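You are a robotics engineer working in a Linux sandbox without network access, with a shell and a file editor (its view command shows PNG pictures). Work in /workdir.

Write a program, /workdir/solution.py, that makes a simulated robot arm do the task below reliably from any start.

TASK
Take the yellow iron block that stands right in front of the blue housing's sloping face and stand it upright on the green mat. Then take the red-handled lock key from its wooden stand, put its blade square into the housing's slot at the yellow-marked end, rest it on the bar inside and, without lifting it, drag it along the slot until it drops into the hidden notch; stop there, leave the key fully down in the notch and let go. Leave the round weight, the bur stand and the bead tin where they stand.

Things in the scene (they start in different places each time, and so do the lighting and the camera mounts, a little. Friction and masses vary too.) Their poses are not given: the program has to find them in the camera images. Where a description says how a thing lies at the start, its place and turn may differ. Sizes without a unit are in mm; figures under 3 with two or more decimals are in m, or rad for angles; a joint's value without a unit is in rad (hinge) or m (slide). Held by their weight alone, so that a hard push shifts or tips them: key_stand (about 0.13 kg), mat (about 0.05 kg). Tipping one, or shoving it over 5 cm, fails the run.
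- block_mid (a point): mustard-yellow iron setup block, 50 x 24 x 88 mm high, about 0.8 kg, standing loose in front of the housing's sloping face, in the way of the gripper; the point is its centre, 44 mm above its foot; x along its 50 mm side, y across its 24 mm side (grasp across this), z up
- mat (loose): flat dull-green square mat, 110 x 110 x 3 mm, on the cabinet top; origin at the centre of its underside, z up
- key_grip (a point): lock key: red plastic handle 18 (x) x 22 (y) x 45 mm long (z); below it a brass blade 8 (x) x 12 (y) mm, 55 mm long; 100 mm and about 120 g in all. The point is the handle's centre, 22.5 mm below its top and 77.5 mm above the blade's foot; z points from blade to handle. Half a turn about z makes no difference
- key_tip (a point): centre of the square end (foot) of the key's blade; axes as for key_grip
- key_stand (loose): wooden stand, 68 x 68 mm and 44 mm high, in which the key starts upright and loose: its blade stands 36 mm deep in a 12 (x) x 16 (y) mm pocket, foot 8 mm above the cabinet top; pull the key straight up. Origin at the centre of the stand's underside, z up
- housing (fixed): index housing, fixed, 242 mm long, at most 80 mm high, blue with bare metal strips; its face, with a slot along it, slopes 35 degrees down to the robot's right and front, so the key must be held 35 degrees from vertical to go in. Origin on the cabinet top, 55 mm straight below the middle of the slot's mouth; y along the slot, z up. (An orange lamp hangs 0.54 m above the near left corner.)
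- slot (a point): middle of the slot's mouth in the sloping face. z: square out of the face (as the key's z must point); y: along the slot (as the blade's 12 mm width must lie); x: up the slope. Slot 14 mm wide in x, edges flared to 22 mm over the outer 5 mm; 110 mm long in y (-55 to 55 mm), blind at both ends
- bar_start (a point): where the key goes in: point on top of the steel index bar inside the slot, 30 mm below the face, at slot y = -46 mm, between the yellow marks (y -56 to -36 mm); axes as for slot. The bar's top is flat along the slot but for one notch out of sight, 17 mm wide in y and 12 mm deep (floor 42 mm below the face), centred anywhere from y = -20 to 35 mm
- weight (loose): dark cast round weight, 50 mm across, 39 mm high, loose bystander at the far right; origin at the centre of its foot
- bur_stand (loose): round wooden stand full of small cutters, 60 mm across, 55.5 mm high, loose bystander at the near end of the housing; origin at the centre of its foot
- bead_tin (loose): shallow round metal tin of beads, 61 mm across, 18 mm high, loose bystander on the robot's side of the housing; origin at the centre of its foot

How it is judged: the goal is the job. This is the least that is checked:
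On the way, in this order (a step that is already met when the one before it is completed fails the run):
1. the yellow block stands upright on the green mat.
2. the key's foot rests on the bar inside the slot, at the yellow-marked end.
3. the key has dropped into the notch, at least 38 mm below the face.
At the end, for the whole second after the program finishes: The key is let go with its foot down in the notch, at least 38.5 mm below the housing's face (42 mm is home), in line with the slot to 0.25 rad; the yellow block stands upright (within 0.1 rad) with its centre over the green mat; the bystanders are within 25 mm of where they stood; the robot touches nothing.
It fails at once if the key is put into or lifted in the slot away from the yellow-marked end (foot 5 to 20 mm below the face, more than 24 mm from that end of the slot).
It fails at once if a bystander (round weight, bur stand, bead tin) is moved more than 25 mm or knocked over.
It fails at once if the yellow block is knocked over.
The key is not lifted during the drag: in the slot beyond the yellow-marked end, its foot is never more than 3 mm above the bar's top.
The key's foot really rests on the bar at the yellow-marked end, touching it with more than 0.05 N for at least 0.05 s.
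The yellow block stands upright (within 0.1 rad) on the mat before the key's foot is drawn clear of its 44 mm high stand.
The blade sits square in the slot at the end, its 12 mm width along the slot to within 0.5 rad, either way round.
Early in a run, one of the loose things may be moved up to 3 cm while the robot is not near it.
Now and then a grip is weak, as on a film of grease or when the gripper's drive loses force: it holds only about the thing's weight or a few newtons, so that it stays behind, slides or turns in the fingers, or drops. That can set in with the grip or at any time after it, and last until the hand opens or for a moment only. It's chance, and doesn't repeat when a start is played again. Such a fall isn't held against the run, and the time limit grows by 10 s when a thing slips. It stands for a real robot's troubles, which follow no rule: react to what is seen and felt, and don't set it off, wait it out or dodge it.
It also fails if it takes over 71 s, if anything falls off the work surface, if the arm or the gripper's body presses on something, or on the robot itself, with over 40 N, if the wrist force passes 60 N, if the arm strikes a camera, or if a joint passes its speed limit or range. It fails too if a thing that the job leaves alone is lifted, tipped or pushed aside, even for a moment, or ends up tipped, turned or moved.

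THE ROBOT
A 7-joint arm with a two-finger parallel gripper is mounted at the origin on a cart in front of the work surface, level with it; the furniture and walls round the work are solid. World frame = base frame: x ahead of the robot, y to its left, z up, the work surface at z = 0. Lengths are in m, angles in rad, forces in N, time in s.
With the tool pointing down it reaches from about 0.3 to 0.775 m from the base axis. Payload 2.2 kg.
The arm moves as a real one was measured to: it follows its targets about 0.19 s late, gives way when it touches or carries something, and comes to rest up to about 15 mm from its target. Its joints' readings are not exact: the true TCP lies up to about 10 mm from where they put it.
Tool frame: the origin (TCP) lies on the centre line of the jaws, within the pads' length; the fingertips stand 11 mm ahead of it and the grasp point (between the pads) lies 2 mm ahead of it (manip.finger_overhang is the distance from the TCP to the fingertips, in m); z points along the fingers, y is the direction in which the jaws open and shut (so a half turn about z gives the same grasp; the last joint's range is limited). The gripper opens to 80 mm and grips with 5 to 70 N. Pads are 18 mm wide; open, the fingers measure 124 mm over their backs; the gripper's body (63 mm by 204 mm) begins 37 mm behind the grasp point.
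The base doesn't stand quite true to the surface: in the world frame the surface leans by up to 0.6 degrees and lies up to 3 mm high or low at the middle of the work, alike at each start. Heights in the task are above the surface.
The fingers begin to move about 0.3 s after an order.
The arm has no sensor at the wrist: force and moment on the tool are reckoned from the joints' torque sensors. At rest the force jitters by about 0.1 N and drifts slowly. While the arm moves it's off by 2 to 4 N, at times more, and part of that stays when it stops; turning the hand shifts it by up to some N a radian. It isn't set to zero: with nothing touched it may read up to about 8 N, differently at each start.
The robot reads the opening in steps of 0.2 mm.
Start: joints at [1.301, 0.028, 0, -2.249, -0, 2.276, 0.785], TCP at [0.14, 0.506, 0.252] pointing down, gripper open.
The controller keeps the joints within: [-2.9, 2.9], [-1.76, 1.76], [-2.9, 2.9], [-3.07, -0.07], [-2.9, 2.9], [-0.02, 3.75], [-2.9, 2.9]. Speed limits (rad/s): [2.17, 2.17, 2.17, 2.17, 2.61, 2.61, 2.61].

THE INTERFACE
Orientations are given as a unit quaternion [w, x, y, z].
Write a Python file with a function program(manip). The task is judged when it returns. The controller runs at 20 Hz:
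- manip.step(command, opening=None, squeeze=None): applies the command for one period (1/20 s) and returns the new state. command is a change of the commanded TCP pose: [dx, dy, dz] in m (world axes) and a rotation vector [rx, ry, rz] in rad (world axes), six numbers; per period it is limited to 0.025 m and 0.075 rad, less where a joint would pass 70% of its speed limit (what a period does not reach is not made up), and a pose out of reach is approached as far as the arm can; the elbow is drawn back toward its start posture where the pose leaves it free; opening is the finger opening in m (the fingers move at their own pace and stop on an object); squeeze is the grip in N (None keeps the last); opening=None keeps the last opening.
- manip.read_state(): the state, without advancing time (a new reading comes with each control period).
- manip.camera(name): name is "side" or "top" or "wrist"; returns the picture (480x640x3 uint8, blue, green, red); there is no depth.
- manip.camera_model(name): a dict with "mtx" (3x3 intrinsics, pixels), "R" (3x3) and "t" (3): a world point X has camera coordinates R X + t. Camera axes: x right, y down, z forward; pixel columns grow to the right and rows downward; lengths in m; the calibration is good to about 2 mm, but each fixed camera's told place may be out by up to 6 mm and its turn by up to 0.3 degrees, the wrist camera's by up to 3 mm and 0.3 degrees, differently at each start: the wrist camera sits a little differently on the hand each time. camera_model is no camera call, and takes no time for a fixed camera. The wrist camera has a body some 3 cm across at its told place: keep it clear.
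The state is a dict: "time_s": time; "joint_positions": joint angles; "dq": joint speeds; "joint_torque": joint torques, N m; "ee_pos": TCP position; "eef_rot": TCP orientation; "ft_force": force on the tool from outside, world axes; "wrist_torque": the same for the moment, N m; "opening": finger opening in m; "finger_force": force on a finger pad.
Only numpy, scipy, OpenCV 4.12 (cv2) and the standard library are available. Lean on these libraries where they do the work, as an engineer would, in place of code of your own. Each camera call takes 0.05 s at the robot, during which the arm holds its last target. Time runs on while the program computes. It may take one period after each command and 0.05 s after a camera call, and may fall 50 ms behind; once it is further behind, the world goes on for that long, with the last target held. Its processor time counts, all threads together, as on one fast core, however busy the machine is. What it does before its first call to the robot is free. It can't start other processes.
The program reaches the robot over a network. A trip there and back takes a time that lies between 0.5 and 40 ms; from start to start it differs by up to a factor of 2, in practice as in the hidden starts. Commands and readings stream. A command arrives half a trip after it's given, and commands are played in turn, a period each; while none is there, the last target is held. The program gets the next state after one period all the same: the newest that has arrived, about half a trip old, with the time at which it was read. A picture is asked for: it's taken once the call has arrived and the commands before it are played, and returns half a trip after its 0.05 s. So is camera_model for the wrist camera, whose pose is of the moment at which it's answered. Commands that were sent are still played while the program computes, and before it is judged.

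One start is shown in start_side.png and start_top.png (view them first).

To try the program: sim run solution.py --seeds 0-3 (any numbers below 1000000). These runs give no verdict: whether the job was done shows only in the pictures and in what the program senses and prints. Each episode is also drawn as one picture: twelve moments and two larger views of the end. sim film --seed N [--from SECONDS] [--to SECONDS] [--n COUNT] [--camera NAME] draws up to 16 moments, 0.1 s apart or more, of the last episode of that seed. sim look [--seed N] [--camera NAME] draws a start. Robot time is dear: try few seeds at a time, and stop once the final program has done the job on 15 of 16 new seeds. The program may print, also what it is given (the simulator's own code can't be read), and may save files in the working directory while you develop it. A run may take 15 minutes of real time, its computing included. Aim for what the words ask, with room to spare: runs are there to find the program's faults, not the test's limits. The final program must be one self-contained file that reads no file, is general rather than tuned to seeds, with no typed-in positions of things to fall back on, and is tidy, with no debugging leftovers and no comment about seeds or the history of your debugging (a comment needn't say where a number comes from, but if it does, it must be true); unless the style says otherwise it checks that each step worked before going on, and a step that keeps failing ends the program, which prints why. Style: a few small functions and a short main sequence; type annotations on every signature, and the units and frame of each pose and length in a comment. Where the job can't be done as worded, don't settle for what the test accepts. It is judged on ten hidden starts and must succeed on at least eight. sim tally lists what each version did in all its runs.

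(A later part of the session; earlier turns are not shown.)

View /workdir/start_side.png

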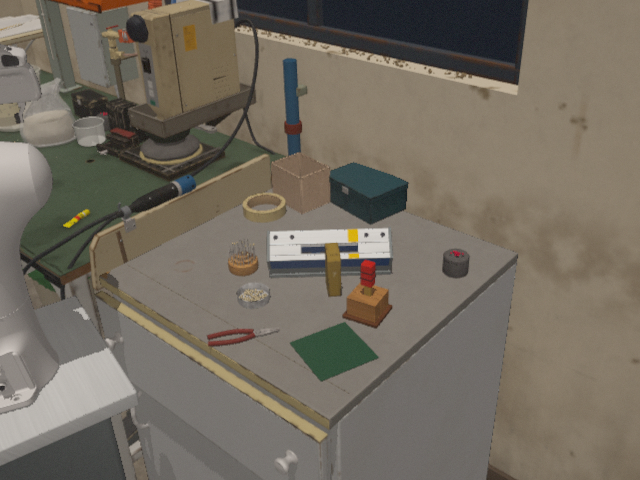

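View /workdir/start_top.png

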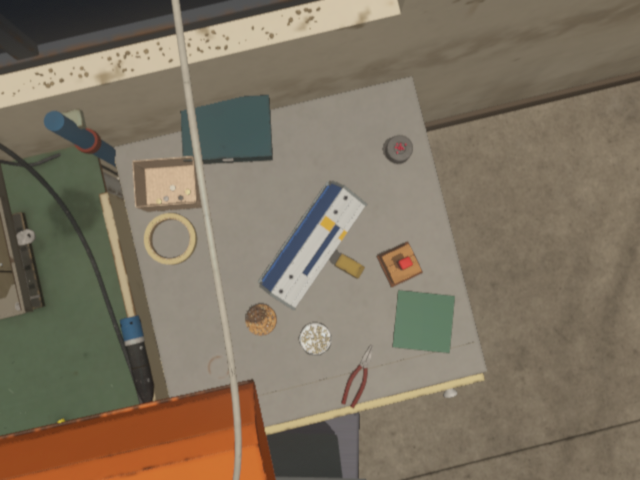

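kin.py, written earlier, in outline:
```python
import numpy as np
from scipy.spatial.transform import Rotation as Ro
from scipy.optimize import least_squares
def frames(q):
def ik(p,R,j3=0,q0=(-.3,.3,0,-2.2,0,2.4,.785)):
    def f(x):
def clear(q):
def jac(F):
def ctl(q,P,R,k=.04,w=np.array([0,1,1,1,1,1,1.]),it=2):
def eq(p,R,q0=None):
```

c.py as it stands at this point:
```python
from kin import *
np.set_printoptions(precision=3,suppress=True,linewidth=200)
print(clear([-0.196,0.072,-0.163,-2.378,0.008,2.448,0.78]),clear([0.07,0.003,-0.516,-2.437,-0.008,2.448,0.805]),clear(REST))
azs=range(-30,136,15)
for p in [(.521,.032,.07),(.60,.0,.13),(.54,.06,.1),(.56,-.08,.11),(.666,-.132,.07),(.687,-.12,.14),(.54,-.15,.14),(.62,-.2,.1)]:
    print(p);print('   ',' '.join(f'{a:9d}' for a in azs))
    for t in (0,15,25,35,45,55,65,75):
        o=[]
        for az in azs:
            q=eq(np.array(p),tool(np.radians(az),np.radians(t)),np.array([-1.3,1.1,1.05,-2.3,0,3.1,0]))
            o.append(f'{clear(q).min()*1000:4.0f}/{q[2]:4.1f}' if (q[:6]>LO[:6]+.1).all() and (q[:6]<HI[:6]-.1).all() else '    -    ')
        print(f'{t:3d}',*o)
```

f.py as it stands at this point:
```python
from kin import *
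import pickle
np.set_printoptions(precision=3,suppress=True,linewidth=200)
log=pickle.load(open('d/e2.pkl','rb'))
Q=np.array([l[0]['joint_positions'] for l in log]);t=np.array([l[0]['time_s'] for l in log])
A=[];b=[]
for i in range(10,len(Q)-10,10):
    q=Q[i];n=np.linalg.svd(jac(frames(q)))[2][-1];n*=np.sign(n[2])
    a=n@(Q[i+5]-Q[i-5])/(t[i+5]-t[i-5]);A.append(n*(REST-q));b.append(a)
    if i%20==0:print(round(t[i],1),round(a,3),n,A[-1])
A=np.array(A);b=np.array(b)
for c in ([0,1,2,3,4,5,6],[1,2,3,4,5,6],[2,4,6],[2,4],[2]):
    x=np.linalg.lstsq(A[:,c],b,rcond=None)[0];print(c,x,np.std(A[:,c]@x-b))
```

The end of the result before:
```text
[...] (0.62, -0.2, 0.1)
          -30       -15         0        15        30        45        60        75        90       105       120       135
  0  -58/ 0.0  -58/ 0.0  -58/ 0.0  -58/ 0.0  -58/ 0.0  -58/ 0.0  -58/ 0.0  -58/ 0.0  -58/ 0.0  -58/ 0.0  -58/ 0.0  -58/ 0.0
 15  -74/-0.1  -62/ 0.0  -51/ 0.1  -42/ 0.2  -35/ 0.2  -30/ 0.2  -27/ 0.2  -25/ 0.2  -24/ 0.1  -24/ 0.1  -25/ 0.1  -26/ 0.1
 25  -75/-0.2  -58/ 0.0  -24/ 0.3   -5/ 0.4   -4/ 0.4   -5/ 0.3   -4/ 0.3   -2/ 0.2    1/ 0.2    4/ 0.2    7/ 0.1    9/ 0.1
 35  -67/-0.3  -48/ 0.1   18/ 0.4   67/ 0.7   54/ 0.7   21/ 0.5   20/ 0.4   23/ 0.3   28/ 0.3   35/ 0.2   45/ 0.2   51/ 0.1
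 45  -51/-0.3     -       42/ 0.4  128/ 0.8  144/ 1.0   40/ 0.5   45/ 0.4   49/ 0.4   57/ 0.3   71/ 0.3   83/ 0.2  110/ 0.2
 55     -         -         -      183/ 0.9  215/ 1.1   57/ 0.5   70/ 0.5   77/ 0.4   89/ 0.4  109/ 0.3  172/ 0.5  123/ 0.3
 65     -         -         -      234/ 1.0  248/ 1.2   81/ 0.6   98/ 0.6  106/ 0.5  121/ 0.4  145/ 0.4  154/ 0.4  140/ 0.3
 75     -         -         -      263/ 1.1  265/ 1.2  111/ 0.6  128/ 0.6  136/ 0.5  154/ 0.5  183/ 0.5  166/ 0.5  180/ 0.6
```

```bash
cd /workdir; cat > e4.py <<'E'
import numpy as np, cv2, pickle,time
from scipy.spatial.transform import Rotation as Ro
np.set_printoptions(precision=3,suppress=True,linewidth=200)
def program(manip):
    s=manip.read_state(); log=[]
    rot=lambda s:Ro.from_quat(s['eef_rot'],scalar_first=True)
    P=s['ee_pos'].copy(); R=rot(s)
    def tool(az,tilt,spin): return Ro.from_euler('z',az)*Ro.from_euler('y',-tilt)*Ro.from_euler('z',spin)*Ro.from_euler('x',np.pi)
    def show(t=''): print(t,round(s['time_s'],2),P-s['ee_pos'],(R*rot(s).inv()).as_rotvec(),s['joint_positions'],s['ft_force'])
    def go(r,a,z,yaw,T,tilt=0,spin=0,hold=5):
        nonlocal P,R,s
        r0=np.hypot(*P[:2]);a0=np.arctan2(P[1],P[0]);z0=P[2];R0=R;w=(tool(yaw,tilt,spin)*R0.inv()).as_rotvec()
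        n=int(T*20)
        for i in range(1,n+hold+1):
            u=min(1,i/n);u=u*u*(3-2*u)
            rr=r0+(r-r0)*u;aa=a0+(a-a0)*u
            p=np.array([rr*np.cos(aa),rr*np.sin(aa),z0+(z-z0)*u]);Rn=Ro.from_rotvec(w*u)*R0
            s=manip.step(np.r_[p-P,(Rn*R.inv()).as_rotvec()]);P=p;R=Rn
            log.append((s,P,R.as_quat(),1))
            if i%20==0: show()
        print()
    def wait(T,how):
        nonlocal s
        t0=s['time_s'];n=0;w=time.time()
        while s['time_s']<t0+T and n<3000:
            how();s=manip.read_state();n+=1
            if s['time_s']>log[-1][0]['time_s']:log.append((s,P,R.as_quat(),0))
        show(f'wait {n} {time.time()-w:.1f}s')
    go(.33,1.3,.18,1.3,1.2,hold=0);go(.33,-.9,.18,-.9,2.5,hold=0);go(.58,-.7,.17,-.1,2,.8,hold=120)
    go(.62,-.7,.15,.4,1,.61,hold=0);wait(1,lambda:manip.camera('wrist'));wait(2,lambda:manip.camera_model('wrist'));wait(1,lambda:manip.camera('top'))
    go(.62,-.7,.15,.4,1,.61,hold=60)
    go(.58,-.7,.17,-.1,1,.8,hold=80)
    go(.65,-.7,.15,-.1,1.2,0,hold=0);wait(1,lambda:manip.camera_model('wrist'))
    for k in range(12):
        d=np.array([0,-.003,0]);s=manip.step(np.r_[d,0,0,0],opening=.02);P=P+d;log.append((s,P,R.as_quat(),1));wait(.14,lambda:manip.camera_model('wrist'))
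    print(s['opening'])
    go(.65,-.7,.15,-.1,1,0,hold=40)
    pickle.dump(log,open('/workdir/d/e4.pkl','wb'))
E
time sim run e4.py --seeds 1
```

```text
seed 1: ran (34.6 s, 0.35 s of it while the program computed)
  peaks (forces smoothed over 0.04 s; joint_speed as a share of its limit): {'wrist_N': 1.1, 'joint_speed': 0.73}
  printed:
     1.0 [-0.011 -0.042 -0.007] [ 0.036 -0.01  -0.001] [ 1.301 -0.224  0.    -2.717  0.     2.456  0.785] [-0.855 -3.31   0.154]
    
     2.2 [ 0.047 -0.062  0.004] [ 0.011 -0.022 -0.249] [ 0.924 -0.378 -0.19  -2.913 -0.113  2.515  0.851] [-1.53  -3.136 -1.282]
     3.2 [-0.036 -0.05   0.005] [ 0.    -0.005 -0.207] [ 0.028 -0.421 -0.605 -2.905 -0.408  2.508  1.051] [-6.303 -0.439  0.257]
    
     4.7 [ 0.038 -0.028 -0.003] [-0.084 -0.092  0.119] [ 0.014 -0.311 -0.979 -2.843 -0.28   2.889  0.722] [-9.715  0.818 -2.984]
     5.7 [ 0.038 -0.02  -0.006] [-0.052 -0.13   0.104] [ 1.114 -0.502 -1.948 -2.581 -0.074  3.265  0.081] [-9.487 -2.445 -3.417]
     6.7 [ 0.031 -0.015  0.001] [-0.049 -0.1    0.071] [ 1.142 -0.568 -1.957 -2.553  0.037  3.278 -0.078] [-8.436 -0.432 -3.992]
     7.7 [ 0.031 -0.015  0.001] [-0.049 -0.099  0.071] [ 1.142 -0.568 -1.937 -2.551  0.137  3.278 -0.163] [-8.284 -0.839 -3.554]
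     8.7 [ 0.031 -0.015  0.   ] [-0.048 -0.099  0.071] [ 1.142 -0.568 -1.924 -2.549  0.203  3.278 -0.218] [-8.586 -1.128 -2.531]
     9.7 [ 0.031 -0.015  0.   ] [-0.048 -0.098  0.071] [ 1.142 -0.57  -1.915 -2.548  0.245  3.278 -0.255] [-8.553 -0.911 -2.207]
     10.7 [ 0.031 -0.015  0.   ] [-0.048 -0.098  0.071] [ 1.142 -0.57  -1.91  -2.546  0.272  3.278 -0.278] [-8.577 -1.069 -2.271]
     11.7 [ 0.031 -0.015  0.   ] [-0.048 -0.097  0.071] [ 1.143 -0.571 -1.907 -2.545  0.29   3.278 -0.294] [-8.15  -1.478 -2.461]
    
     12.7 [ 0.031 -0.02  -0.007] [ 0.    -0.06   0.157] [ 1.326 -0.572 -2.11  -2.287  0.089  2.828 -0.452] [-7.286 -2.975 -3.185]
    
    wait 19 9.3s 13.75 [ 0.027 -0.017 -0.005] [ 0.011 -0.077  0.1  ] [ 1.349 -0.59  -2.133 -2.247  0.035  2.777 -0.457] [-6.681 -3.282 -2.246]
    wait 369 2.8s 15.75 [ 0.027 -0.017 -0.005] [ 0.011 -0.077  0.1  ] [ 1.349 -0.59  -2.133 -2.247  0.035  2.777 -0.457] [-7.014 -3.148 -2.684]
    wait 19 9.9s 16.79 [ 0.027 -0.017 -0.005] [ 0.011 -0.077  0.1  ] [ 1.349 -0.59  -2.133 -2.247  0.035  2.777 -0.457] [-7.544 -3.284 -2.431]
     17.79 [ 0.027 -0.015 -0.   ] [ 0.028 -0.084  0.08 ] [ 1.342 -0.619 -2.132 -2.239 -0.054  2.777 -0.417] [-6.288 -1.163 -2.48 ]
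     18.79 [ 0.027 -0.015 -0.   ] [ 0.028 -0.083  0.08 ] [ 1.316 -0.646 -2.111 -2.237 -0.127  2.775 -0.365] [-6.566 -3.273 -2.421]
     19.79 [ 0.026 -0.015  0.   ] [ 0.028 -0.083  0.08 ] [ 1.301 -0.663 -2.099 -2.235 -0.171  2.772 -0.334] [-6.456 -4.752 -2.591]
     20.79 [ 0.026 -0.015  0.   ] [ 0.027 -0.083  0.08 ] [ 1.292 -0.674 -2.092 -2.234 -0.198  2.77  -0.315] [-6.549 -5.387 -2.448]
    
     21.79 [ 0.016 -0.009  0.004] [-0.04  -0.089 -0.008] [ 1.17  -0.631 -1.993 -2.491 -0.047  3.225 -0.101] [-8.193 -0.847 -4.746]
     22.79 [ 0.022 -0.014  0.002] [-0.062 -0.078  0.066] [ 1.163 -0.604 -1.959 -2.529  0.092  3.281 -0.133] [-8.407 -0.775 -3.127]
     23.79 [ 0.022 -0.014  0.002] [-0.062 -0.078  0.066] [ 1.163 -0.604 -1.942 -2.529  0.174  3.282 -0.202] [-7.949 -0.242 -3.391]
     24.79 [ 0.023 -0.015  0.002] [-0.061 -0.079  0.066] [ 1.162 -0.604 -1.931 -2.529  0.227  3.283 -0.248] [-8.796 -0.195 -3.793]
     25.79 [ 0.023 -0.015  0.002] [-0.061 -0.079  0.066] [ 1.162 -0.604 -1.924 -2.529  0.261  3.284 -0.277] [-7.47  -0.164 -3.812]
    
     26.79 [ 0.037 -0.039 -0.005] [0.012 0.146 0.059] [ 1.909 -0.363 -2.621 -2.194 -0.128  2.677  0.299] [-7.201 -0.13  -1.898]
    
    wait 188 1.7s 27.99 [ 0.03  -0.021 -0.001] [0.021 0.003 0.072] [ 1.924 -0.486 -2.601 -1.975 -0.378  2.38   0.504] [-6.907 -0.586  0.054]
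    wait 28 0.2s 28.18 [ 0.03  -0.023 -0.002] [0.023 0.    0.071] [ 1.918 -0.488 -2.594 -1.974 -0.387  2.376  0.508] [-5.945 -0.34  -1.409]
    wait 28 0.2s 28.38 [ 0.031 -0.024 -0.003] [ 0.025 -0.001  0.071] [ 1.899 -0.494 -2.576 -1.968 -0.403  2.369  0.515] [-6.013 -2.72  -0.818]
    wait 28 0.2s 28.57 [ 0.031 -0.023 -0.003] [ 0.026 -0.002  0.071] [ 1.878 -0.505 -2.557 -1.959 -0.42   2.362  0.521] [-6.992 -1.43  -1.195]
    wait 28 0.2s 28.76 [ 0.031 -0.023 -0.002] [ 0.026 -0.002  0.071] [ 1.859 -0.517 -2.538 -1.949 -0.438  2.354  0.527] [-6.746 -1.614 -1.846]
    wait 28 0.3s 28.95 [ 0.031 -0.023 -0.002] [ 0.026 -0.002  0.07 ] [ 1.841 -0.529 -2.521 -1.939 -0.454  2.346  0.533] [-6.023 -0.555 -2.583]
    wait 28 0.3s 29.14 [ 0.031 -0.023 -0.002] [ 0.026 -0.003  0.07 ] [ 1.825 -0.541 -2.504 -1.93  -0.47   2.338  0.539] [-5.604  0.415 -1.548]
    wait 28 0.2s 29.33 [ 0.031 -0.023 -0.002] [ 0.026 -0.003  0.07 ] [ 1.809 -0.552 -2.488 -1.92  -0.486  2.329  0.544] [-8.702 -2.15  -0.599]
    wait 28 0.2s 29.52 [ 0.031 -0.023 -0.002] [ 0.026 -0.003  0.07 ] [ 1.795 -0.564 -2.474 -1.91  -0.501  2.321  0.549] [-6.605 -0.651  0.654]
    wait 28 0.2s 29.72 [ 0.031 -0.023 -0.002] [ 0.026 -0.003  0.07 ] [ 1.781 -0.575 -2.46  -1.9   -0.516  2.313  0.553] [-7.744 -2.656 -0.93 ]
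    wait 29 0.2s 29.91 [ 0.031 -0.023 -0.002] [ 0.026 -0.004  0.07 ] [ 1.768 -0.587 -2.447 -1.89  -0.53   2.305  0.557] [-6.386 -1.078 -1.88 ]
    wait 28 0.2s 30.1 [ 0.031 -0.023 -0.002] [ 0.026 -0.004  0.07 ] [ 1.756 -0.598 -2.434 -1.88  -0.543  2.297  0.56 ] [-8.367 -1.131 -0.019]
    wait 28 0.2s 30.29 [ 0.031 -0.023 -0.002] [ 0.027 -0.004  0.07 ] [ 1.745 -0.61  -2.423 -1.87  -0.556  2.289  0.563] [-7.502 -1.046 -1.087]
    0.01992
     31.29 [ 0.026 -0.014 -0.002] [ 0.024 -0.005  0.072] [ 1.613 -0.666 -2.239 -1.914 -0.702  2.247  0.692] [-6.182 -3.08  -1.138]
     32.29 [ 0.029 -0.019 -0.002] [ 0.026 -0.007  0.071] [ 1.541 -0.717 -2.148 -1.924 -0.791  2.208  0.748] [-7.467 -1.884 -0.493]
     33.29 [ 0.029 -0.02  -0.001] [ 0.026 -0.008  0.07 ] [ 1.51  -0.749 -2.107 -1.924 -0.835  2.185  0.772] [-8.332 -2.029  0.413]
seed 1 drawn, picture: /workdir/pics/film_16_1.png
1 run

real	0m53.886s
user	0m0.035s
sys	0m0.021s
```

```bash
cd /workdir; cat > c.py <<'E'
from kin import *
import pickle
np.set_printoptions(precision=3,suppress=True,linewidth=200)
log=pickle.load(open('d/e4.pkl','rb'))
q0=np.array([1.8,-.7,-2.1,-2.,-.6,2.3,.7])
for i in (230,len(log)-1):
    q=log[i][0]['joint_positions'];T=frames(q)[-1];print(q,eq(T[:3,3],T[:3,:3],q))
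azs=range(-30,136,30)
for p in [(.521,.032,.07),(.60,.0,.13),(.54,.07,.1),(.56,-.08,.2),(.666,-.132,.07),(.70,-.12,.14),(.54,-.15,.14),(.39,-.27,.1),(.42,-.2,.2)]:
    print(p);print('   ',' '.join(f'{a:25d}' for a in azs))
    for t in (0,20,35,50):
        o=[]
        for az in azs:
            q=eq(np.array(p),tool(np.radians(az),np.radians(t)),q0)
            o.append(f'{clear(q).min()*1000:4.0f}/{q[0]:4.1f} {q[1]:4.1f} {q[2]:4.1f} {q[6]:4.1f}'+(' ' if (q[:6]>LO[:6]+.1).all() and (q[:6]<HI[:6]-.1).all() else '!'))
        print(f'{t:3d}',*o)
E
python3 c.py
```

View /workdir/pics/film_16_1.png

```text
[ 1.143 -0.571 -1.907 -2.545  0.288  3.278 -0.292] [ 1.144 -0.571 -1.899 -2.541  0.341  3.277 -0.337]
[ 1.51  -0.749 -2.107 -1.924 -0.835  2.185  0.772] [ 1.462 -0.814 -2.037 -1.915 -0.913  2.136  0.811]
(0.521, 0.032, 0.07)
                          -30                         0                        30                        60                        90                       120
  0   55/ 2.1 -0.8 -2.1  2.1    55/ 2.1 -0.8 -2.1  1.5    55/ 2.1 -0.8 -2.1  1.0    55/ 2.1 -0.8 -2.1  0.5    55/ 2.1 -0.8 -2.1 -0.0    55/ 2.1 -0.8 -2.1 -0.6 
 20   70/ 2.1 -0.8 -2.1  2.5   107/ 2.0 -0.9 -2.0  2.0   119/ 1.9 -0.9 -2.1  1.3    31/ 2.2 -0.6 -2.3  0.0    68/ 2.1 -0.8 -2.2 -0.5    73/ 2.1 -0.9 -2.1 -1.0 
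 35   62/ 2.1 -0.8 -2.0  2.9   -16/ 2.5 -0.8 -2.2 -0.2!   36/ 2.2 -0.8 -2.1 -0.6    60/ 2.1 -0.7 -2.2 -0.7    97/ 2.0 -0.9 -2.1 -0.9   100/ 2.1 -1.0 -2.1 -1.1 
 50  -11/ 2.7 -1.0 -2.3  0.2!   59/ 2.4 -1.1 -2.2 -0.1!  153/ 2.0 -1.1 -2.1 -0.6!  149/ 1.9 -1.0 -2.0 -1.1   141/ 1.9 -1.0 -2.1 -1.1   133/ 2.0 -1.1 -2.1 -1.2 
(0.6, 0.0, 0.13)
                          -30                         0                        30                        60                        90                       120
  0   52/ 2.2 -0.8 -2.1  1.9    52/ 2.2 -0.8 -2.1  1.4    52/ 2.2 -0.8 -2.1  0.8    52/ 2.2 -0.8 -2.1  0.3    52/ 2.2 -0.8 -2.1 -0.2    52/ 2.2 -0.8 -2.1 -0.7 
 20   59/ 2.1 -0.8 -2.0  2.3    80/ 2.0 -0.8 -2.0  1.7    71/ 2.0 -0.8 -2.1  0.9    71/ 2.0 -0.8 -2.1  0.0    81/ 2.1 -0.9 -2.1 -0.5    76/ 2.1 -0.9 -2.0 -1.0 
 35   66/ 2.1 -0.8 -2.0  2.6   131/ 1.9 -1.0 -2.0  2.1     2/ 2.3 -0.6 -2.3 -0.2    81/ 2.0 -0.8 -2.1 -0.4   109/ 2.0 -1.0 -2.0 -0.8   102/ 2.1 -1.1 -2.0 -1.1 
 50   53/ 2.1 -0.8 -2.0  2.9    32/ 2.3 -0.9 -2.1 -0.2!  109/ 2.0 -1.0 -2.0 -0.6   130/ 1.9 -0.9 -2.0 -0.8   145/ 1.9 -1.1 -2.0 -1.0   133/ 2.1 -1.3 -2.0 -1.2 
(0.54, 0.07, 0.1)
                          -30                         0                        30                        60                        90                       120
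  0   33/ 2.2 -0.8 -2.1  2.1    33/ 2.2 -0.8 -2.1  1.5    33/ 2.2 -0.8 -2.1  1.0    33/ 2.2 -0.8 -2.1  0.5    33/ 2.2 -0.8 -2.1 -0.0    33/ 2.2 -0.8 -2.1 -0.5 
 20   41/ 2.2 -0.8 -2.0  2.5    72/ 2.1 -0.8 -2.0  2.0    79/ 2.0 -0.8 -2.1  1.3    31/ 2.2 -0.7 -2.2  0.2    52/ 2.1 -0.8 -2.1 -0.4    56/ 2.1 -0.8 -2.1 -0.9 
 35   35/ 2.2 -0.7 -2.0  2.8   -51/ 2.6 -0.7 -2.2 -0.3!   -7/ 2.3 -0.7 -2.2 -0.4    39/ 2.1 -0.7 -2.1 -0.6    80/ 2.0 -0.8 -2.1 -0.8    83/ 2.1 -1.0 -2.1 -1.1 
 50   10/ 2.3 -0.7 -2.1  3.1     4/ 2.5 -1.0 -2.2 -0.1!  101/ 2.1 -1.0 -2.0 -0.5!  116/ 1.9 -1.0 -2.0 -1.0   121/ 2.0 -1.0 -2.0 -1.0   116/ 2.1 -1.1 -2.0 -1.2 
(0.56, -0.08, 0.2)
                          -30                         0                        30                        60                        90                       120
  0   44/ 1.8 -0.6 -1.9  1.6    44/ 1.8 -0.6 -1.9  1.1    44/ 1.8 -0.6 -1.9  0.6    44/ 1.8 -0.6 -1.9  0.1    44/ 1.8 -0.6 -1.9 -0.4    44/ 1.8 -0.6 -1.9 -1.0 
 20   47/ 1.7 -0.5 -1.9  2.0    41/ 1.7 -0.5 -1.9  1.2    36/ 1.7 -0.5 -1.9  0.4    60/ 1.7 -0.6 -1.9 -0.2    85/ 1.8 -0.7 -1.9 -0.7    95/ 1.9 -0.8 -1.9 -1.2 
 35   75/ 1.7 -0.6 -1.8  2.4   -32/ 2.4 -0.2 -2.4  0.3    33/ 1.7 -0.5 -1.9 -0.2    90/ 1.6 -0.7 -1.9 -0.6   133/ 1.7 -0.8 -1.9 -0.9   129/ 1.9 -1.0 -1.9 -1.2 
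 50   80/ 1.7 -0.6 -1.8  2.8    37/ 1.9 -0.6 -1.9 -0.1!   92/ 1.6 -0.8 -1.8 -0.6   141/ 1.6 -0.8 -1.8 -0.9   177/ 1.7 -1.0 -1.9 -1.0   152/ 1.9 -1.1 -1.9 -1.2 
(0.666, -0.132, 0.07)
                          -30                         0                        30                        60                        90                       120
  0   97/ 2.2 -1.1 -2.2  1.6    97/ 2.2 -1.1 -2.2  1.1    97/ 2.2 -1.1 -2.2  0.6    97/ 2.2 -1.1 -2.2  0.1    97/ 2.2 -1.1 -2.2 -0.5    97/ 2.2 -1.1 -2.2 -1.0 
 20  108/ 2.1 -1.0 -2.2  2.0   124/ 2.0 -1.1 -2.2  1.4   119/ 2.1 -1.0 -2.2  0.5   126/ 2.1 -1.1 -2.2 -0.2   130/ 2.1 -1.2 -2.1 -0.7   123/ 2.2 -1.2 -2.1 -1.2 
 35  128/ 2.0 -1.1 -2.1  2.4   185/ 1.9 -1.2 -2.1  1.7    74/ 2.2 -0.9 -2.4 -0.1   148/ 2.0 -1.1 -2.2 -0.5   161/ 2.1 -1.3 -2.1 -0.9   149/ 2.3 -1.4 -2.0 -1.3 
 50  130/ 2.0 -1.1 -2.1  2.7   123/ 2.1 -1.2 -2.1 -0.6!  145/ 2.0 -1.1 -2.2 -0.7   184/ 1.9 -1.2 -2.1 -0.8   194/ 2.0 -1.4 -2.0 -1.0   162/ 2.5 -1.7 -1.4 -1.4!
(0.7, -0.12, 0.14)
                          -30                         0                        30                        60                        90                       120
  0   75/ 2.2 -1.1 -2.1  1.6    75/ 2.2 -1.1 -2.1  1.1    75/ 2.2 -1.1 -2.1  0.6    75/ 2.2 -1.1 -2.1  0.0    75/ 2.2 -1.1 -2.1 -0.5    75/ 2.2 -1.1 -2.1 -1.0 
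 20   80/ 2.1 -1.0 -2.1  1.9    94/ 2.1 -1.0 -2.1  1.3   100/ 2.1 -1.0 -2.1  0.5   109/ 2.1 -1.1 -2.1 -0.2   110/ 2.2 -1.2 -2.0 -0.7   102/ 2.3 -1.3 -2.0 -1.2 
 35   97/ 2.1 -1.0 -2.1  2.2   137/ 2.0 -1.1 -2.1  1.6    86/ 2.1 -0.9 -2.3  0.2   133/ 2.0 -1.1 -2.1 -0.4   140/ 2.1 -1.3 -2.0 -0.8   119/ 2.4 -1.5 -1.8 -1.3 
 50  106/ 2.0 -1.0 -2.1  2.6    53/ 2.3 -1.0 -2.2 -0.6!  108/ 2.0 -1.0 -2.2 -0.5   165/ 1.9 -1.2 -2.0 -0.7   172/ 2.1 -1.4 -1.9 -0.9   113/ 2.6 -1.5 -1.8 -1.3 
(0.54, -0.15, 0.14)
                          -30                         0                        30                        60                        90                       120
  0  113/ 1.8 -0.7 -2.0  1.6   113/ 1.8 -0.7 -2.0  1.1   113/ 1.8 -0.7 -2.0  0.6   114/ 1.8 -0.7 -2.0  0.0   113/ 1.8 -0.7 -2.0 -0.5   113/ 1.8 -0.7 -2.0 -1.0 
 20  134/ 1.7 -0.7 -2.0  2.0   140/ 1.6 -0.7 -2.0  1.3   109/ 1.7 -0.6 -2.1  0.3   129/ 1.7 -0.7 -2.0 -0.3   144/ 1.7 -0.8 -2.0 -0.8   136/ 1.8 -0.9 -2.0 -1.2 
 35  153/ 1.6 -0.8 -1.9  2.4    39/ 2.1 -0.5 -2.2 -0.3   110/ 1.7 -0.6 -2.1 -0.4   158/ 1.6 -0.8 -2.0 -0.7   174/ 1.7 -0.9 -2.0 -1.0   156/ 1.8 -1.0 -2.0 -1.3 
 50   55/ 2.2 -0.8 -2.2 -0.0!  136/ 1.8 -0.9 -2.0 -0.3!  174/ 1.5 -0.9 -1.9 -0.8   205/ 1.5 -0.9 -2.0 -1.0   205/ 1.6 -1.1 -2.0 -1.1   178/ 1.9 -1.2 -2.0 -1.3 
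(0.39, -0.27, 0.1)
                          -30                         0                        30                        60                        90                       120
  0  167/ 1.3 -0.6 -2.0  1.3   167/ 1.3 -0.6 -2.0  0.8   167/ 1.3 -0.6 -2.0  0.3   167/ 1.3 -0.6 -2.0 -0.2   167/ 1.3 -0.6 -2.0 -0.7   167/ 1.3 -0.6 -2.0 -1.3 
 20  237/ 1.1 -0.8 -1.9  1.8    95/ 1.6 -0.3 -2.3  0.0   155/ 1.3 -0.5 -2.1 -0.3   183/ 1.3 -0.6 -2.0 -0.7   197/ 1.3 -0.7 -2.0 -1.1   197/ 1.4 -0.7 -2.0 -1.5 
 35  144/ 1.6 -0.6 -2.1 -0.1!  175/ 1.3 -0.7 -2.0 -0.6   197/ 1.2 -0.6 -2.0 -0.9   228/ 1.2 -0.7 -2.0 -1.0   235/ 1.3 -0.8 -2.0 -1.3   220/ 1.4 -0.9 -2.1 -1.6 
 50  207/ 1.5 -1.0 -2.1 -0.2!  243/ 1.1 -1.1 -2.0 -0.7   249/ 1.0 -0.9 -1.9 -1.2   247/ 1.1 -0.9 -2.0 -1.2   245/ 1.3 -1.0 -2.0 -1.3   234/ 1.5 -1.1 -2.1 -1.6 
(0.42, -0.2, 0.2)
                          -30                         0                        30                        60                        90                       120
  0  -12/-0.4 -0.0 -0.0  0.9   -12/-0.4 -0.0 -0.0  0.3   -12/-0.4 -0.0 -0.0 -0.2   -12/-0.4 -0.0 -0.0 -0.7   -12/-0.4 -0.0 -0.0 -1.2   -12/-0.4 -0.0 -0.0 -1.8 
 20  -15/-0.5 -0.1  0.0  1.0    -9/-0.3 -0.1 -0.1 -0.1    18/-0.4 -0.1 -0.1 -0.7    37/-0.5 -0.0 -0.0 -1.2    90/ 1.2 -0.4 -1.7 -1.2   103/ 1.3 -0.5 -1.8 -1.5 
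 35   16/ 1.3  0.2 -1.9  1.5    39/ 0.8 -0.4 -1.3 -0.1    40/-0.5 -0.1 -0.1 -1.2   124/ 1.0 -0.4 -1.6 -1.1   160/ 1.2 -0.6 -1.8 -1.2   169/ 1.4 -0.7 -1.8 -1.5 
 50   41/ 1.6 -0.4 -1.9  0.2!  106/ 1.0 -0.7 -1.6 -0.2   164/ 0.9 -0.7 -1.5 -1.1   192/ 1.0 -0.6 -1.7 -1.2   224/ 1.2 -0.8 -1.8 -1.3   208/ 1.5 -0.9 -1.9 -1.5
```

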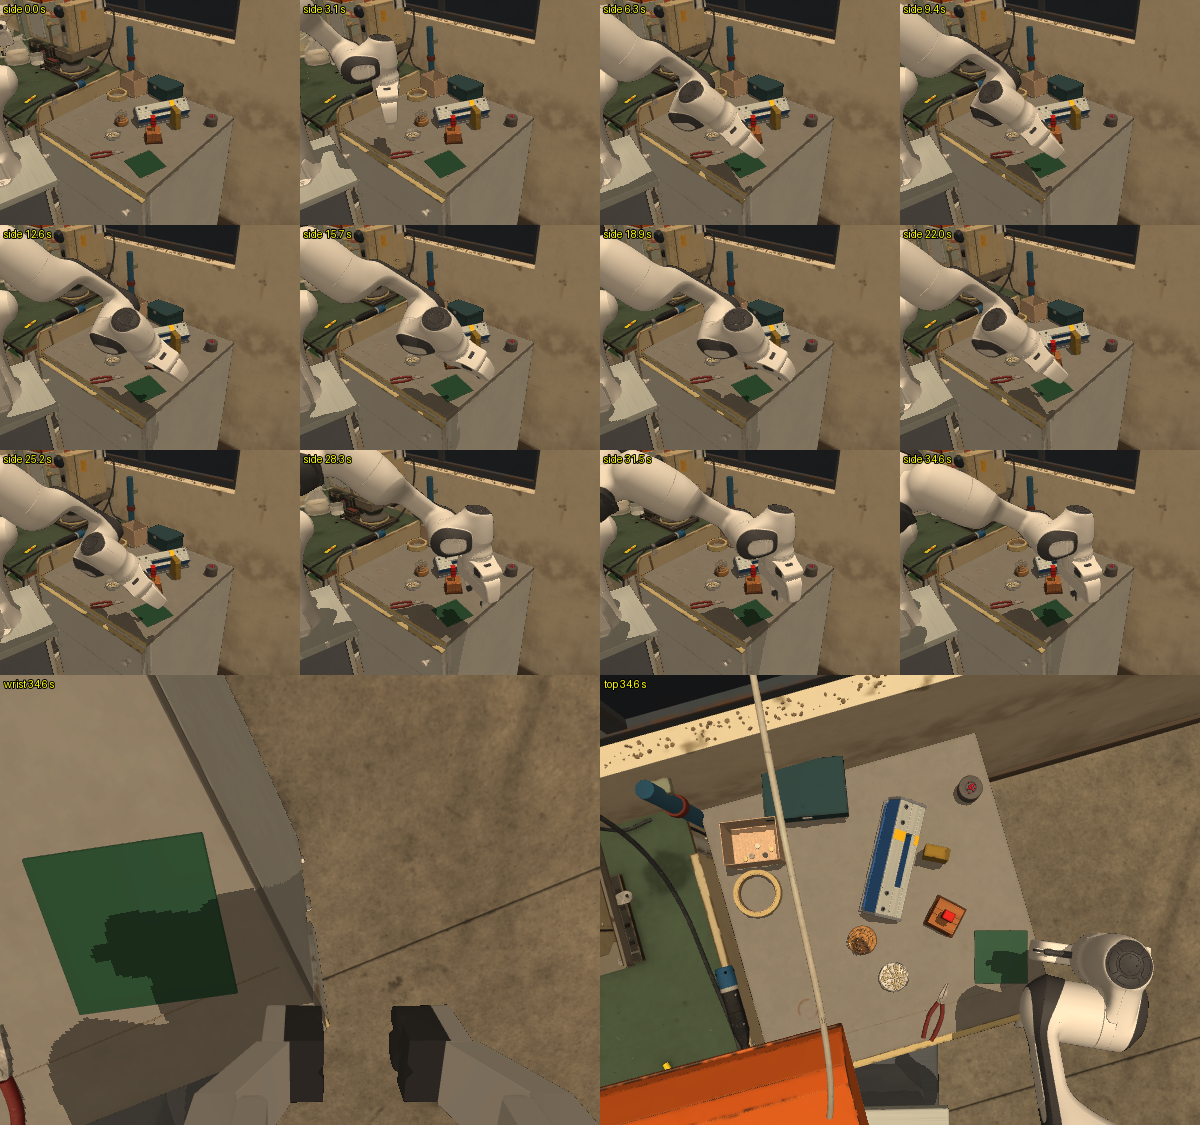

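```bash
cd /workdir; cat >> kin.py <<'E'
VL=np.array([2.17]*4+[2.61]*3)*.7/20
def stepq(q,d,k=.03,margin=.15,lam=1e-4):
    F=frames(q);T=F[-1];P=T[:3,3]+d[:3];R=Ro.from_rotvec(d[3:]).as_matrix()@T[:3,:3]
    q1=q.copy()
    for i in range(3):
        if i:F=frames(q1)
        J=jac(F);T=F[-1]
        e=np.r_[P-T[:3,3],Ro.from_matrix(R@T[:3,:3].T).as_rotvec()]
        Ji=J.T@np.linalg.inv(J@J.T+lam*np.eye(6));dq=Ji@e
        if i==0:
            n=np.linalg.svd(J)[2][-1];pull=n*(n@(k*W*(REST-q1)))
            if not (q1[3]<LO[3]+margin and pull[3]<0): dq=dq+pull
        q1=np.clip(q1+dq,LO,HI)
    return q+(q1-q)/max(1,np.abs((q1-q)/VL).max())
E
cat > f.py <<'E'
from kin import *
import pickle
np.set_printoptions(precision=3,suppress=True,linewidth=200)
for f in ('e2','e4'):
  log=pickle.load(open(f'd/{f}.pkl','rb'))
  if f=='e4':log=log[:250]
  Q=np.array([l[0]['joint_positions'] for l in log])
  D=[np.zeros(6)]+[np.r_[b[1]-a[1],(Ro.from_quat(b[2])*Ro.from_quat(a[2]).inv()).as_rotvec()] for a,b in zip(log,log[1:])]
  for k,m in [(.03,0),(.03,.15),(.03,.2),(.03,.3),(.025,.3),(.02,.3)]:
    q=REST.copy();o=[]
    for d in D:q=stepq(q,d,k,m);o.append(q)
    o=np.array(o);print(f,k,m,np.sqrt(np.mean((o[:-4]-Q[4:])**2,0)))
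    if (k,m)==(.03,.3):
      for i in list(range(20,240,15)):print('    ',i/20,o[i],o[i]-Q[i+4])
E
python3 f.py
```

```text
e2 0.03 0 [0.099 0.021 0.104 0.015 0.061 0.021 0.043]
e2 0.03 0.15 [0.048 0.017 0.048 0.015 0.038 0.021 0.028]
e2 0.03 0.2 [0.04  0.016 0.04  0.015 0.036 0.022 0.027]
e2 0.03 0.3 [0.045 0.016 0.045 0.015 0.037 0.022 0.028]
     1.0 [ 1.3   -0.468 -0.    -2.909 -0.     2.444  0.785] [-0.001 -0.049 -0.    -0.033 -0.     0.024 -0.   ]
     1.75 [ 1.238 -0.496 -0.029 -2.937 -0.021  2.444  0.801] [-0.005 -0.015 -0.003 -0.01  -0.016  0.019  0.01 ]
     2.5 [ 0.795 -0.507 -0.23  -2.936 -0.172  2.436  0.909] [ 0.003 -0.025  0.002 -0.008 -0.013  0.01   0.025]
     3.25 [ 0.178 -0.55  -0.499 -2.928 -0.379  2.4    1.059] [ 0.004 -0.038  0.002 -0.006 -0.014 -0.024  0.031]
     4.0 [-0.304 -0.609 -0.688 -2.918 -0.536  2.352  1.171] [ 0.002 -0.035 -0.005 -0.001 -0.02  -0.028  0.029]
     4.75 [-0.385 -0.614 -0.722 -2.911 -0.561  2.344  1.189] [ 0.009 -0.025 -0.015  0.005 -0.024 -0.026  0.021]
     5.5 [-0.201 -0.244 -0.824 -2.632 -0.281  2.447  0.993] [ 0.099  0.035 -0.095  0.032 -0.025  0.01   0.01 ]
     6.25 [-0.337  0.23  -0.671 -2.191  0.204  2.365  0.644] [ 0.069  0.041 -0.078  0.039  0.063 -0.036 -0.055]
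     7.0 [-0.508  0.285 -0.506 -2.091  0.19   2.335  0.657] [ 0.058  0.009 -0.065  0.019  0.031 -0.031 -0.031]
     7.75 [-0.616  0.27  -0.393 -2.092  0.143  2.34   0.689] [ 0.051 -0.006 -0.055  0.01   0.008 -0.026 -0.001]
     8.5 [-0.701  0.262 -0.306 -2.093  0.109  2.343  0.712] [ 0.044 -0.014 -0.047  0.004  0.003 -0.023  0.003]
     9.25 [-0.767  0.257 -0.238 -2.093  0.084  2.344  0.729] [ 0.036 -0.015 -0.038  0.003 -0.    -0.022  0.005]
     10.0 [-0.818  0.254 -0.185 -2.094  0.065  2.345  0.742] [ 0.028 -0.016 -0.03   0.003 -0.003 -0.021  0.008]
     10.75 [-0.86   0.252 -0.143 -2.097  0.053  2.352  0.743] [ 0.021 -0.017 -0.024 -0.001 -0.005 -0.014  0.002]
     11.5 [-1.028  0.233  0.016 -2.239  0.326  2.64   0.122] [ 0.017 -0.031 -0.018 -0.027  0.019  0.015 -0.024]
e2 0.025 0.3 [0.055 0.016 0.057 0.015 0.04  0.024 0.03 ]
e2 0.02 0.3 [0.076 0.016 0.08  0.016 0.046 0.028 0.034]
e4 0.03 0 [1.109 0.539 1.178 0.075 1.043 0.356 0.642]
e4 0.03 0.15 [0.1   0.1   0.141 0.044 0.295 0.039 0.181]
e4 0.03 0.2 [0.01  0.031 0.015 0.016 0.042 0.021 0.044]
e4 0.03 0.3 [0.024 0.048 0.026 0.025 0.03  0.027 0.034]
     1.0 [ 1.3   -0.376 -0.    -2.897 -0.     2.524  0.785] [-0.001 -0.046 -0.    -0.03  -0.     0.021 -0.   ]
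     1.75 [ 1.077 -0.398 -0.113 -2.924 -0.076  2.53   0.839] [ 0.001 -0.02   0.002 -0.01  -0.015  0.016  0.02 ]
     2.5 [ 0.431 -0.428 -0.427 -2.919 -0.294  2.508  0.994] [ 0.005 -0.038  0.004 -0.013 -0.014 -0.007  0.033]
     3.25 [-0.166 -0.487 -0.688 -2.909 -0.493  2.462  1.134] [ 0.008 -0.04  -0.008 -0.004 -0.025 -0.029  0.038]
     4.0 [-0.233 -0.455 -0.778 -2.888 -0.523  2.552  1.094] [ 0.038  0.001 -0.043  0.014 -0.03  -0.005  0.012]
     4.75 [ 0.53  -0.275 -1.451 -2.755 -0.178  3.064  0.499] [ 0.068 -0.015 -0.087  0.017 -0.086  0.017  0.043]
     5.5 [ 1.152 -0.595 -1.996 -2.537 -0.143  3.305  0.06 ] [ 0.03  -0.075 -0.041  0.036 -0.069  0.036 -0.004]
     6.25 [ 1.159 -0.616 -1.973 -2.529 -0.021  3.31  -0.065] [ 0.017 -0.048 -0.011  0.025 -0.033  0.032 -0.009]
     7.0 [ 1.157 -0.619 -1.951 -2.528  0.077  3.31  -0.15 ] [ 0.015 -0.051 -0.007  0.024 -0.02   0.032 -0.021]
     7.75 [ 1.156 -0.621 -1.936 -2.526  0.151  3.31  -0.213] [ 0.015 -0.053 -0.004  0.025 -0.009  0.032 -0.031]
     8.5 [ 1.156 -0.622 -1.925 -2.524  0.205  3.31  -0.26 ] [ 0.014 -0.054 -0.002  0.025 -0.     0.032 -0.039]
     9.25 [ 1.157 -0.624 -1.917 -2.522  0.245  3.31  -0.294] [ 0.015 -0.054  0.     0.026  0.007  0.031 -0.045]
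     10.0 [ 1.157 -0.624 -1.911 -2.52   0.274  3.309 -0.32 ] [ 0.014 -0.055  0.001  0.026  0.012  0.031 -0.05 ]
     10.75 [ 1.157 -0.625 -1.907 -2.519  0.295  3.309 -0.338] [ 0.014 -0.055  0.002  0.027  0.017  0.031 -0.054]
     11.5 [ 1.157 -0.626 -1.904 -2.518  0.311  3.309 -0.351] [ 0.014 -0.055  0.003  0.027  0.02   0.031 -0.057]
e4 0.025 0.3 [0.024 0.047 0.028 0.024 0.044 0.027 0.023]
e4 0.02 0.3 [0.024 0.047 0.031 0.024 0.072 0.027 0.034]
```

```bash
cd /workdir; cat >> kin.py <<'E'
from scipy.spatial.transform import Slerp
def path(poses,v=.4,w=1.1):
    P=np.array([p for p,R in poses]);R=Ro.from_matrix([R for p,R in poses])
    T=np.r_[0,np.cumsum(np.maximum(np.linalg.norm(np.diff(P,axis=0),axis=1)/v,(R[1:]*R[:-1].inv()).magnitude()/w)+1e-6)]
    n=int(T[-1]*20)+1;r=np.convolve(np.r_[np.ones(n)/n],np.ones(6)/6);u=np.minimum(np.cumsum(r),1)*T[-1]
    return np.array([np.interp(u,T,P[:,i]) for i in range(3)]).T,Slerp(T,R)(u).as_matrix()
def run(q,poses,hold=0,k=.03,m=.22,**kw):
    T=frames(q)[-1];P,R=path([(T[:3,3],T[:3,:3])]+poses,**kw);o=[];lost=0
    for p,r in list(zip(P,R))+[(P[-1],R[-1])]*hold:
        T=frames(q)[-1];d=np.r_[p-T[:3,3],Ro.from_matrix(r@T[:3,:3].T).as_rotvec()]
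        q1=stepq(q,d,k,m);lost=max(lost,np.abs((q1-q)/VL).max());q=q1;o.append(q)
    return np.array(o),lost
def pol(r,a,z):return np.array([r*np.cos(a),r*np.sin(a),z])
E
cat > o.py <<'E'
from kin import *
import itertools
from multiprocessing import Pool
np.set_printoptions(precision=2,suppress=True,linewidth=200)
def ev(a):
    a1,tl,da,p2,tl2,az2=a
    poses=[(pol(.33,1.15,.19),tool(1.2,0)),(pol(.32,.55,.19),tool(.9,0)),(pol(.32,0,.19),tool(.6,0)),(pol(.33,a1,.19),tool(a1+da,tl)),(np.array([*p2,.18]),tool(az2,tl2)),(np.array([.58,-.15,.18]),tool(1.0,.3))]
    r=[]
    for k,m in [(.025,.3),(.035,.17)]:
        Q,l=run(REST.copy(),poses,0,k,m,v=.35);c=np.array([clear(q)[:-1].min() for q in Q[::2]])
        r.append((c[10:].min(),Q[-1,2],np.abs(Q[40:,1]).min(),l,len(Q)/20))
    return a,np.array(r)
G=list(itertools.product([-.5,-.8],[0,.3,.6],[.8,1.5],[(.45,-.38),(.52,-.28)],[.3,.6,.8],[.3,.8,1.3]))
with Pool(4) as p:R=p.map(ev,G)
R.sort(key=lambda x:-(x[1][:,0].min()+.1*x[1][:,2].min()-(x[1][:,1].max()>-1.5)))
for a,r in R[:25]:print(a,r.ravel())
E
time python3 o.py
```

```text
(-0.8, 0.6, 0.8, (0.52, -0.28), 0.8, 0.8) [ 0.06 -1.95  0.72  1.    4.    0.06 -1.97  0.72  1.    4.  ]
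(-0.8, 0.6, 0.8, (0.45, -0.38), 0.8, 0.3) [ 0.06 -1.96  0.72  1.    4.2   0.06 -1.99  0.72  1.    4.2 ]
(-0.8, 0.6, 0.8, (0.45, -0.38), 0.6, 0.8) [ 0.06 -1.95  0.71  1.    4.2   0.06 -1.97  0.71  1.    4.2 ]
(-0.8, 0.6, 0.8, (0.45, -0.38), 0.8, 0.8) [ 0.06 -1.95  0.71  1.    4.2   0.06 -1.98  0.71  1.    4.2 ]
(-0.8, 0.6, 0.8, (0.52, -0.28), 0.6, 0.8) [ 0.06 -1.94  0.71  1.    3.95  0.06 -1.96  0.71  1.    3.95]
(-0.8, 0.6, 0.8, (0.45, -0.38), 0.3, 1.3) [ 0.06 -1.97  0.71  0.99  4.65  0.06 -2.    0.71  0.99  4.65]
(-0.8, 0.6, 0.8, (0.45, -0.38), 0.3, 0.8) [ 0.06 -1.94  0.7   1.    4.25  0.06 -1.96  0.7   1.    4.25]
(-0.8, 0.6, 0.8, (0.45, -0.38), 0.6, 0.3) [ 0.06 -1.96  0.71  1.    4.2   0.06 -1.97  0.7   1.    4.2 ]
(-0.8, 0.6, 0.8, (0.45, -0.38), 0.6, 1.3) [ 0.06 -1.98  0.71  1.    4.65  0.06 -2.01  0.69  1.    4.65]
(-0.8, 0.6, 0.8, (0.52, -0.28), 0.6, 1.3) [ 0.06 -1.98  0.71  1.    4.3   0.06 -2.01  0.69  1.    4.3 ]
(-0.8, 0.6, 1.5, (0.45, -0.38), 0.3, 1.3) [ 0.06 -1.99  0.72  1.    4.15  0.06 -2.01  0.69  1.    4.15]
(-0.8, 0.6, 0.8, (0.45, -0.38), 0.8, 1.3) [ 0.06 -1.99  0.71  1.    4.65  0.06 -2.02  0.69  1.    4.65]
(-0.8, 0.6, 0.8, (0.52, -0.28), 0.3, 1.3) [ 0.06 -1.98  0.71  1.    4.3   0.06 -2.    0.68  1.    4.3 ]
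(-0.8, 0.6, 0.8, (0.52, -0.28), 0.8, 1.3) [ 0.06 -1.99  0.72  1.    4.4   0.06 -2.02  0.68  1.    4.4 ]
(-0.8, 0.6, 1.5, (0.45, -0.38), 0.6, 1.3) [ 0.06 -2.    0.7   1.    4.15  0.06 -2.02  0.68  1.    4.15]
(-0.8, 0.6, 0.8, (0.52, -0.28), 0.8, 0.3) [ 0.06 -1.97  0.67  1.    4.3   0.06 -1.99  0.67  1.    4.3 ]
(-0.8, 0.6, 1.5, (0.45, -0.38), 0.8, 1.3) [ 0.06 -2.01  0.69  1.    4.15  0.06 -2.03  0.67  1.    4.15]
(-0.5, 0.6, 0.8, (0.52, -0.28), 0.6, 0.8) [ 0.06 -2.    0.66  1.    3.7   0.06 -2.01  0.66  1.    3.7 ]
(-0.5, 0.6, 0.8, (0.45, -0.38), 0.3, 1.3) [ 0.06 -1.99  0.66  1.    4.25  0.06 -2.01  0.66  1.    4.25]
(-0.5, 0.6, 0.8, (0.52, -0.28), 0.3, 1.3) [ 0.06 -2.    0.66  1.    3.9   0.06 -2.01  0.66  1.    3.9 ]
(-0.5, 0.6, 0.8, (0.52, -0.28), 0.8, 1.3) [ 0.06 -2.01  0.66  1.    4.    0.06 -2.03  0.66  1.    4.  ]
(-0.5, 0.6, 0.8, (0.45, -0.38), 0.6, 1.3) [ 0.06 -2.    0.66  1.    4.2   0.06 -2.02  0.66  1.    4.2 ]
(-0.5, 0.6, 0.8, (0.52, -0.28), 0.6, 1.3) [ 0.06 -2.    0.66  1.    3.85  0.06 -2.01  0.66  1.    3.85]
(-0.8, 0.6, 1.5, (0.52, -0.28), 0.6, 1.3) [ 0.06 -2.01  0.69  1.    3.9   0.06 -2.04  0.66  1.    3.9 ]
(-0.5, 0.6, 0.8, (0.45, -0.38), 0.8, 1.3) [ 0.06 -2.    0.66  1.    4.2   0.06 -2.02  0.66  1.    4.2 ]

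real	0m21.121s
user	1m17.385s
sys	0m0.159s
```

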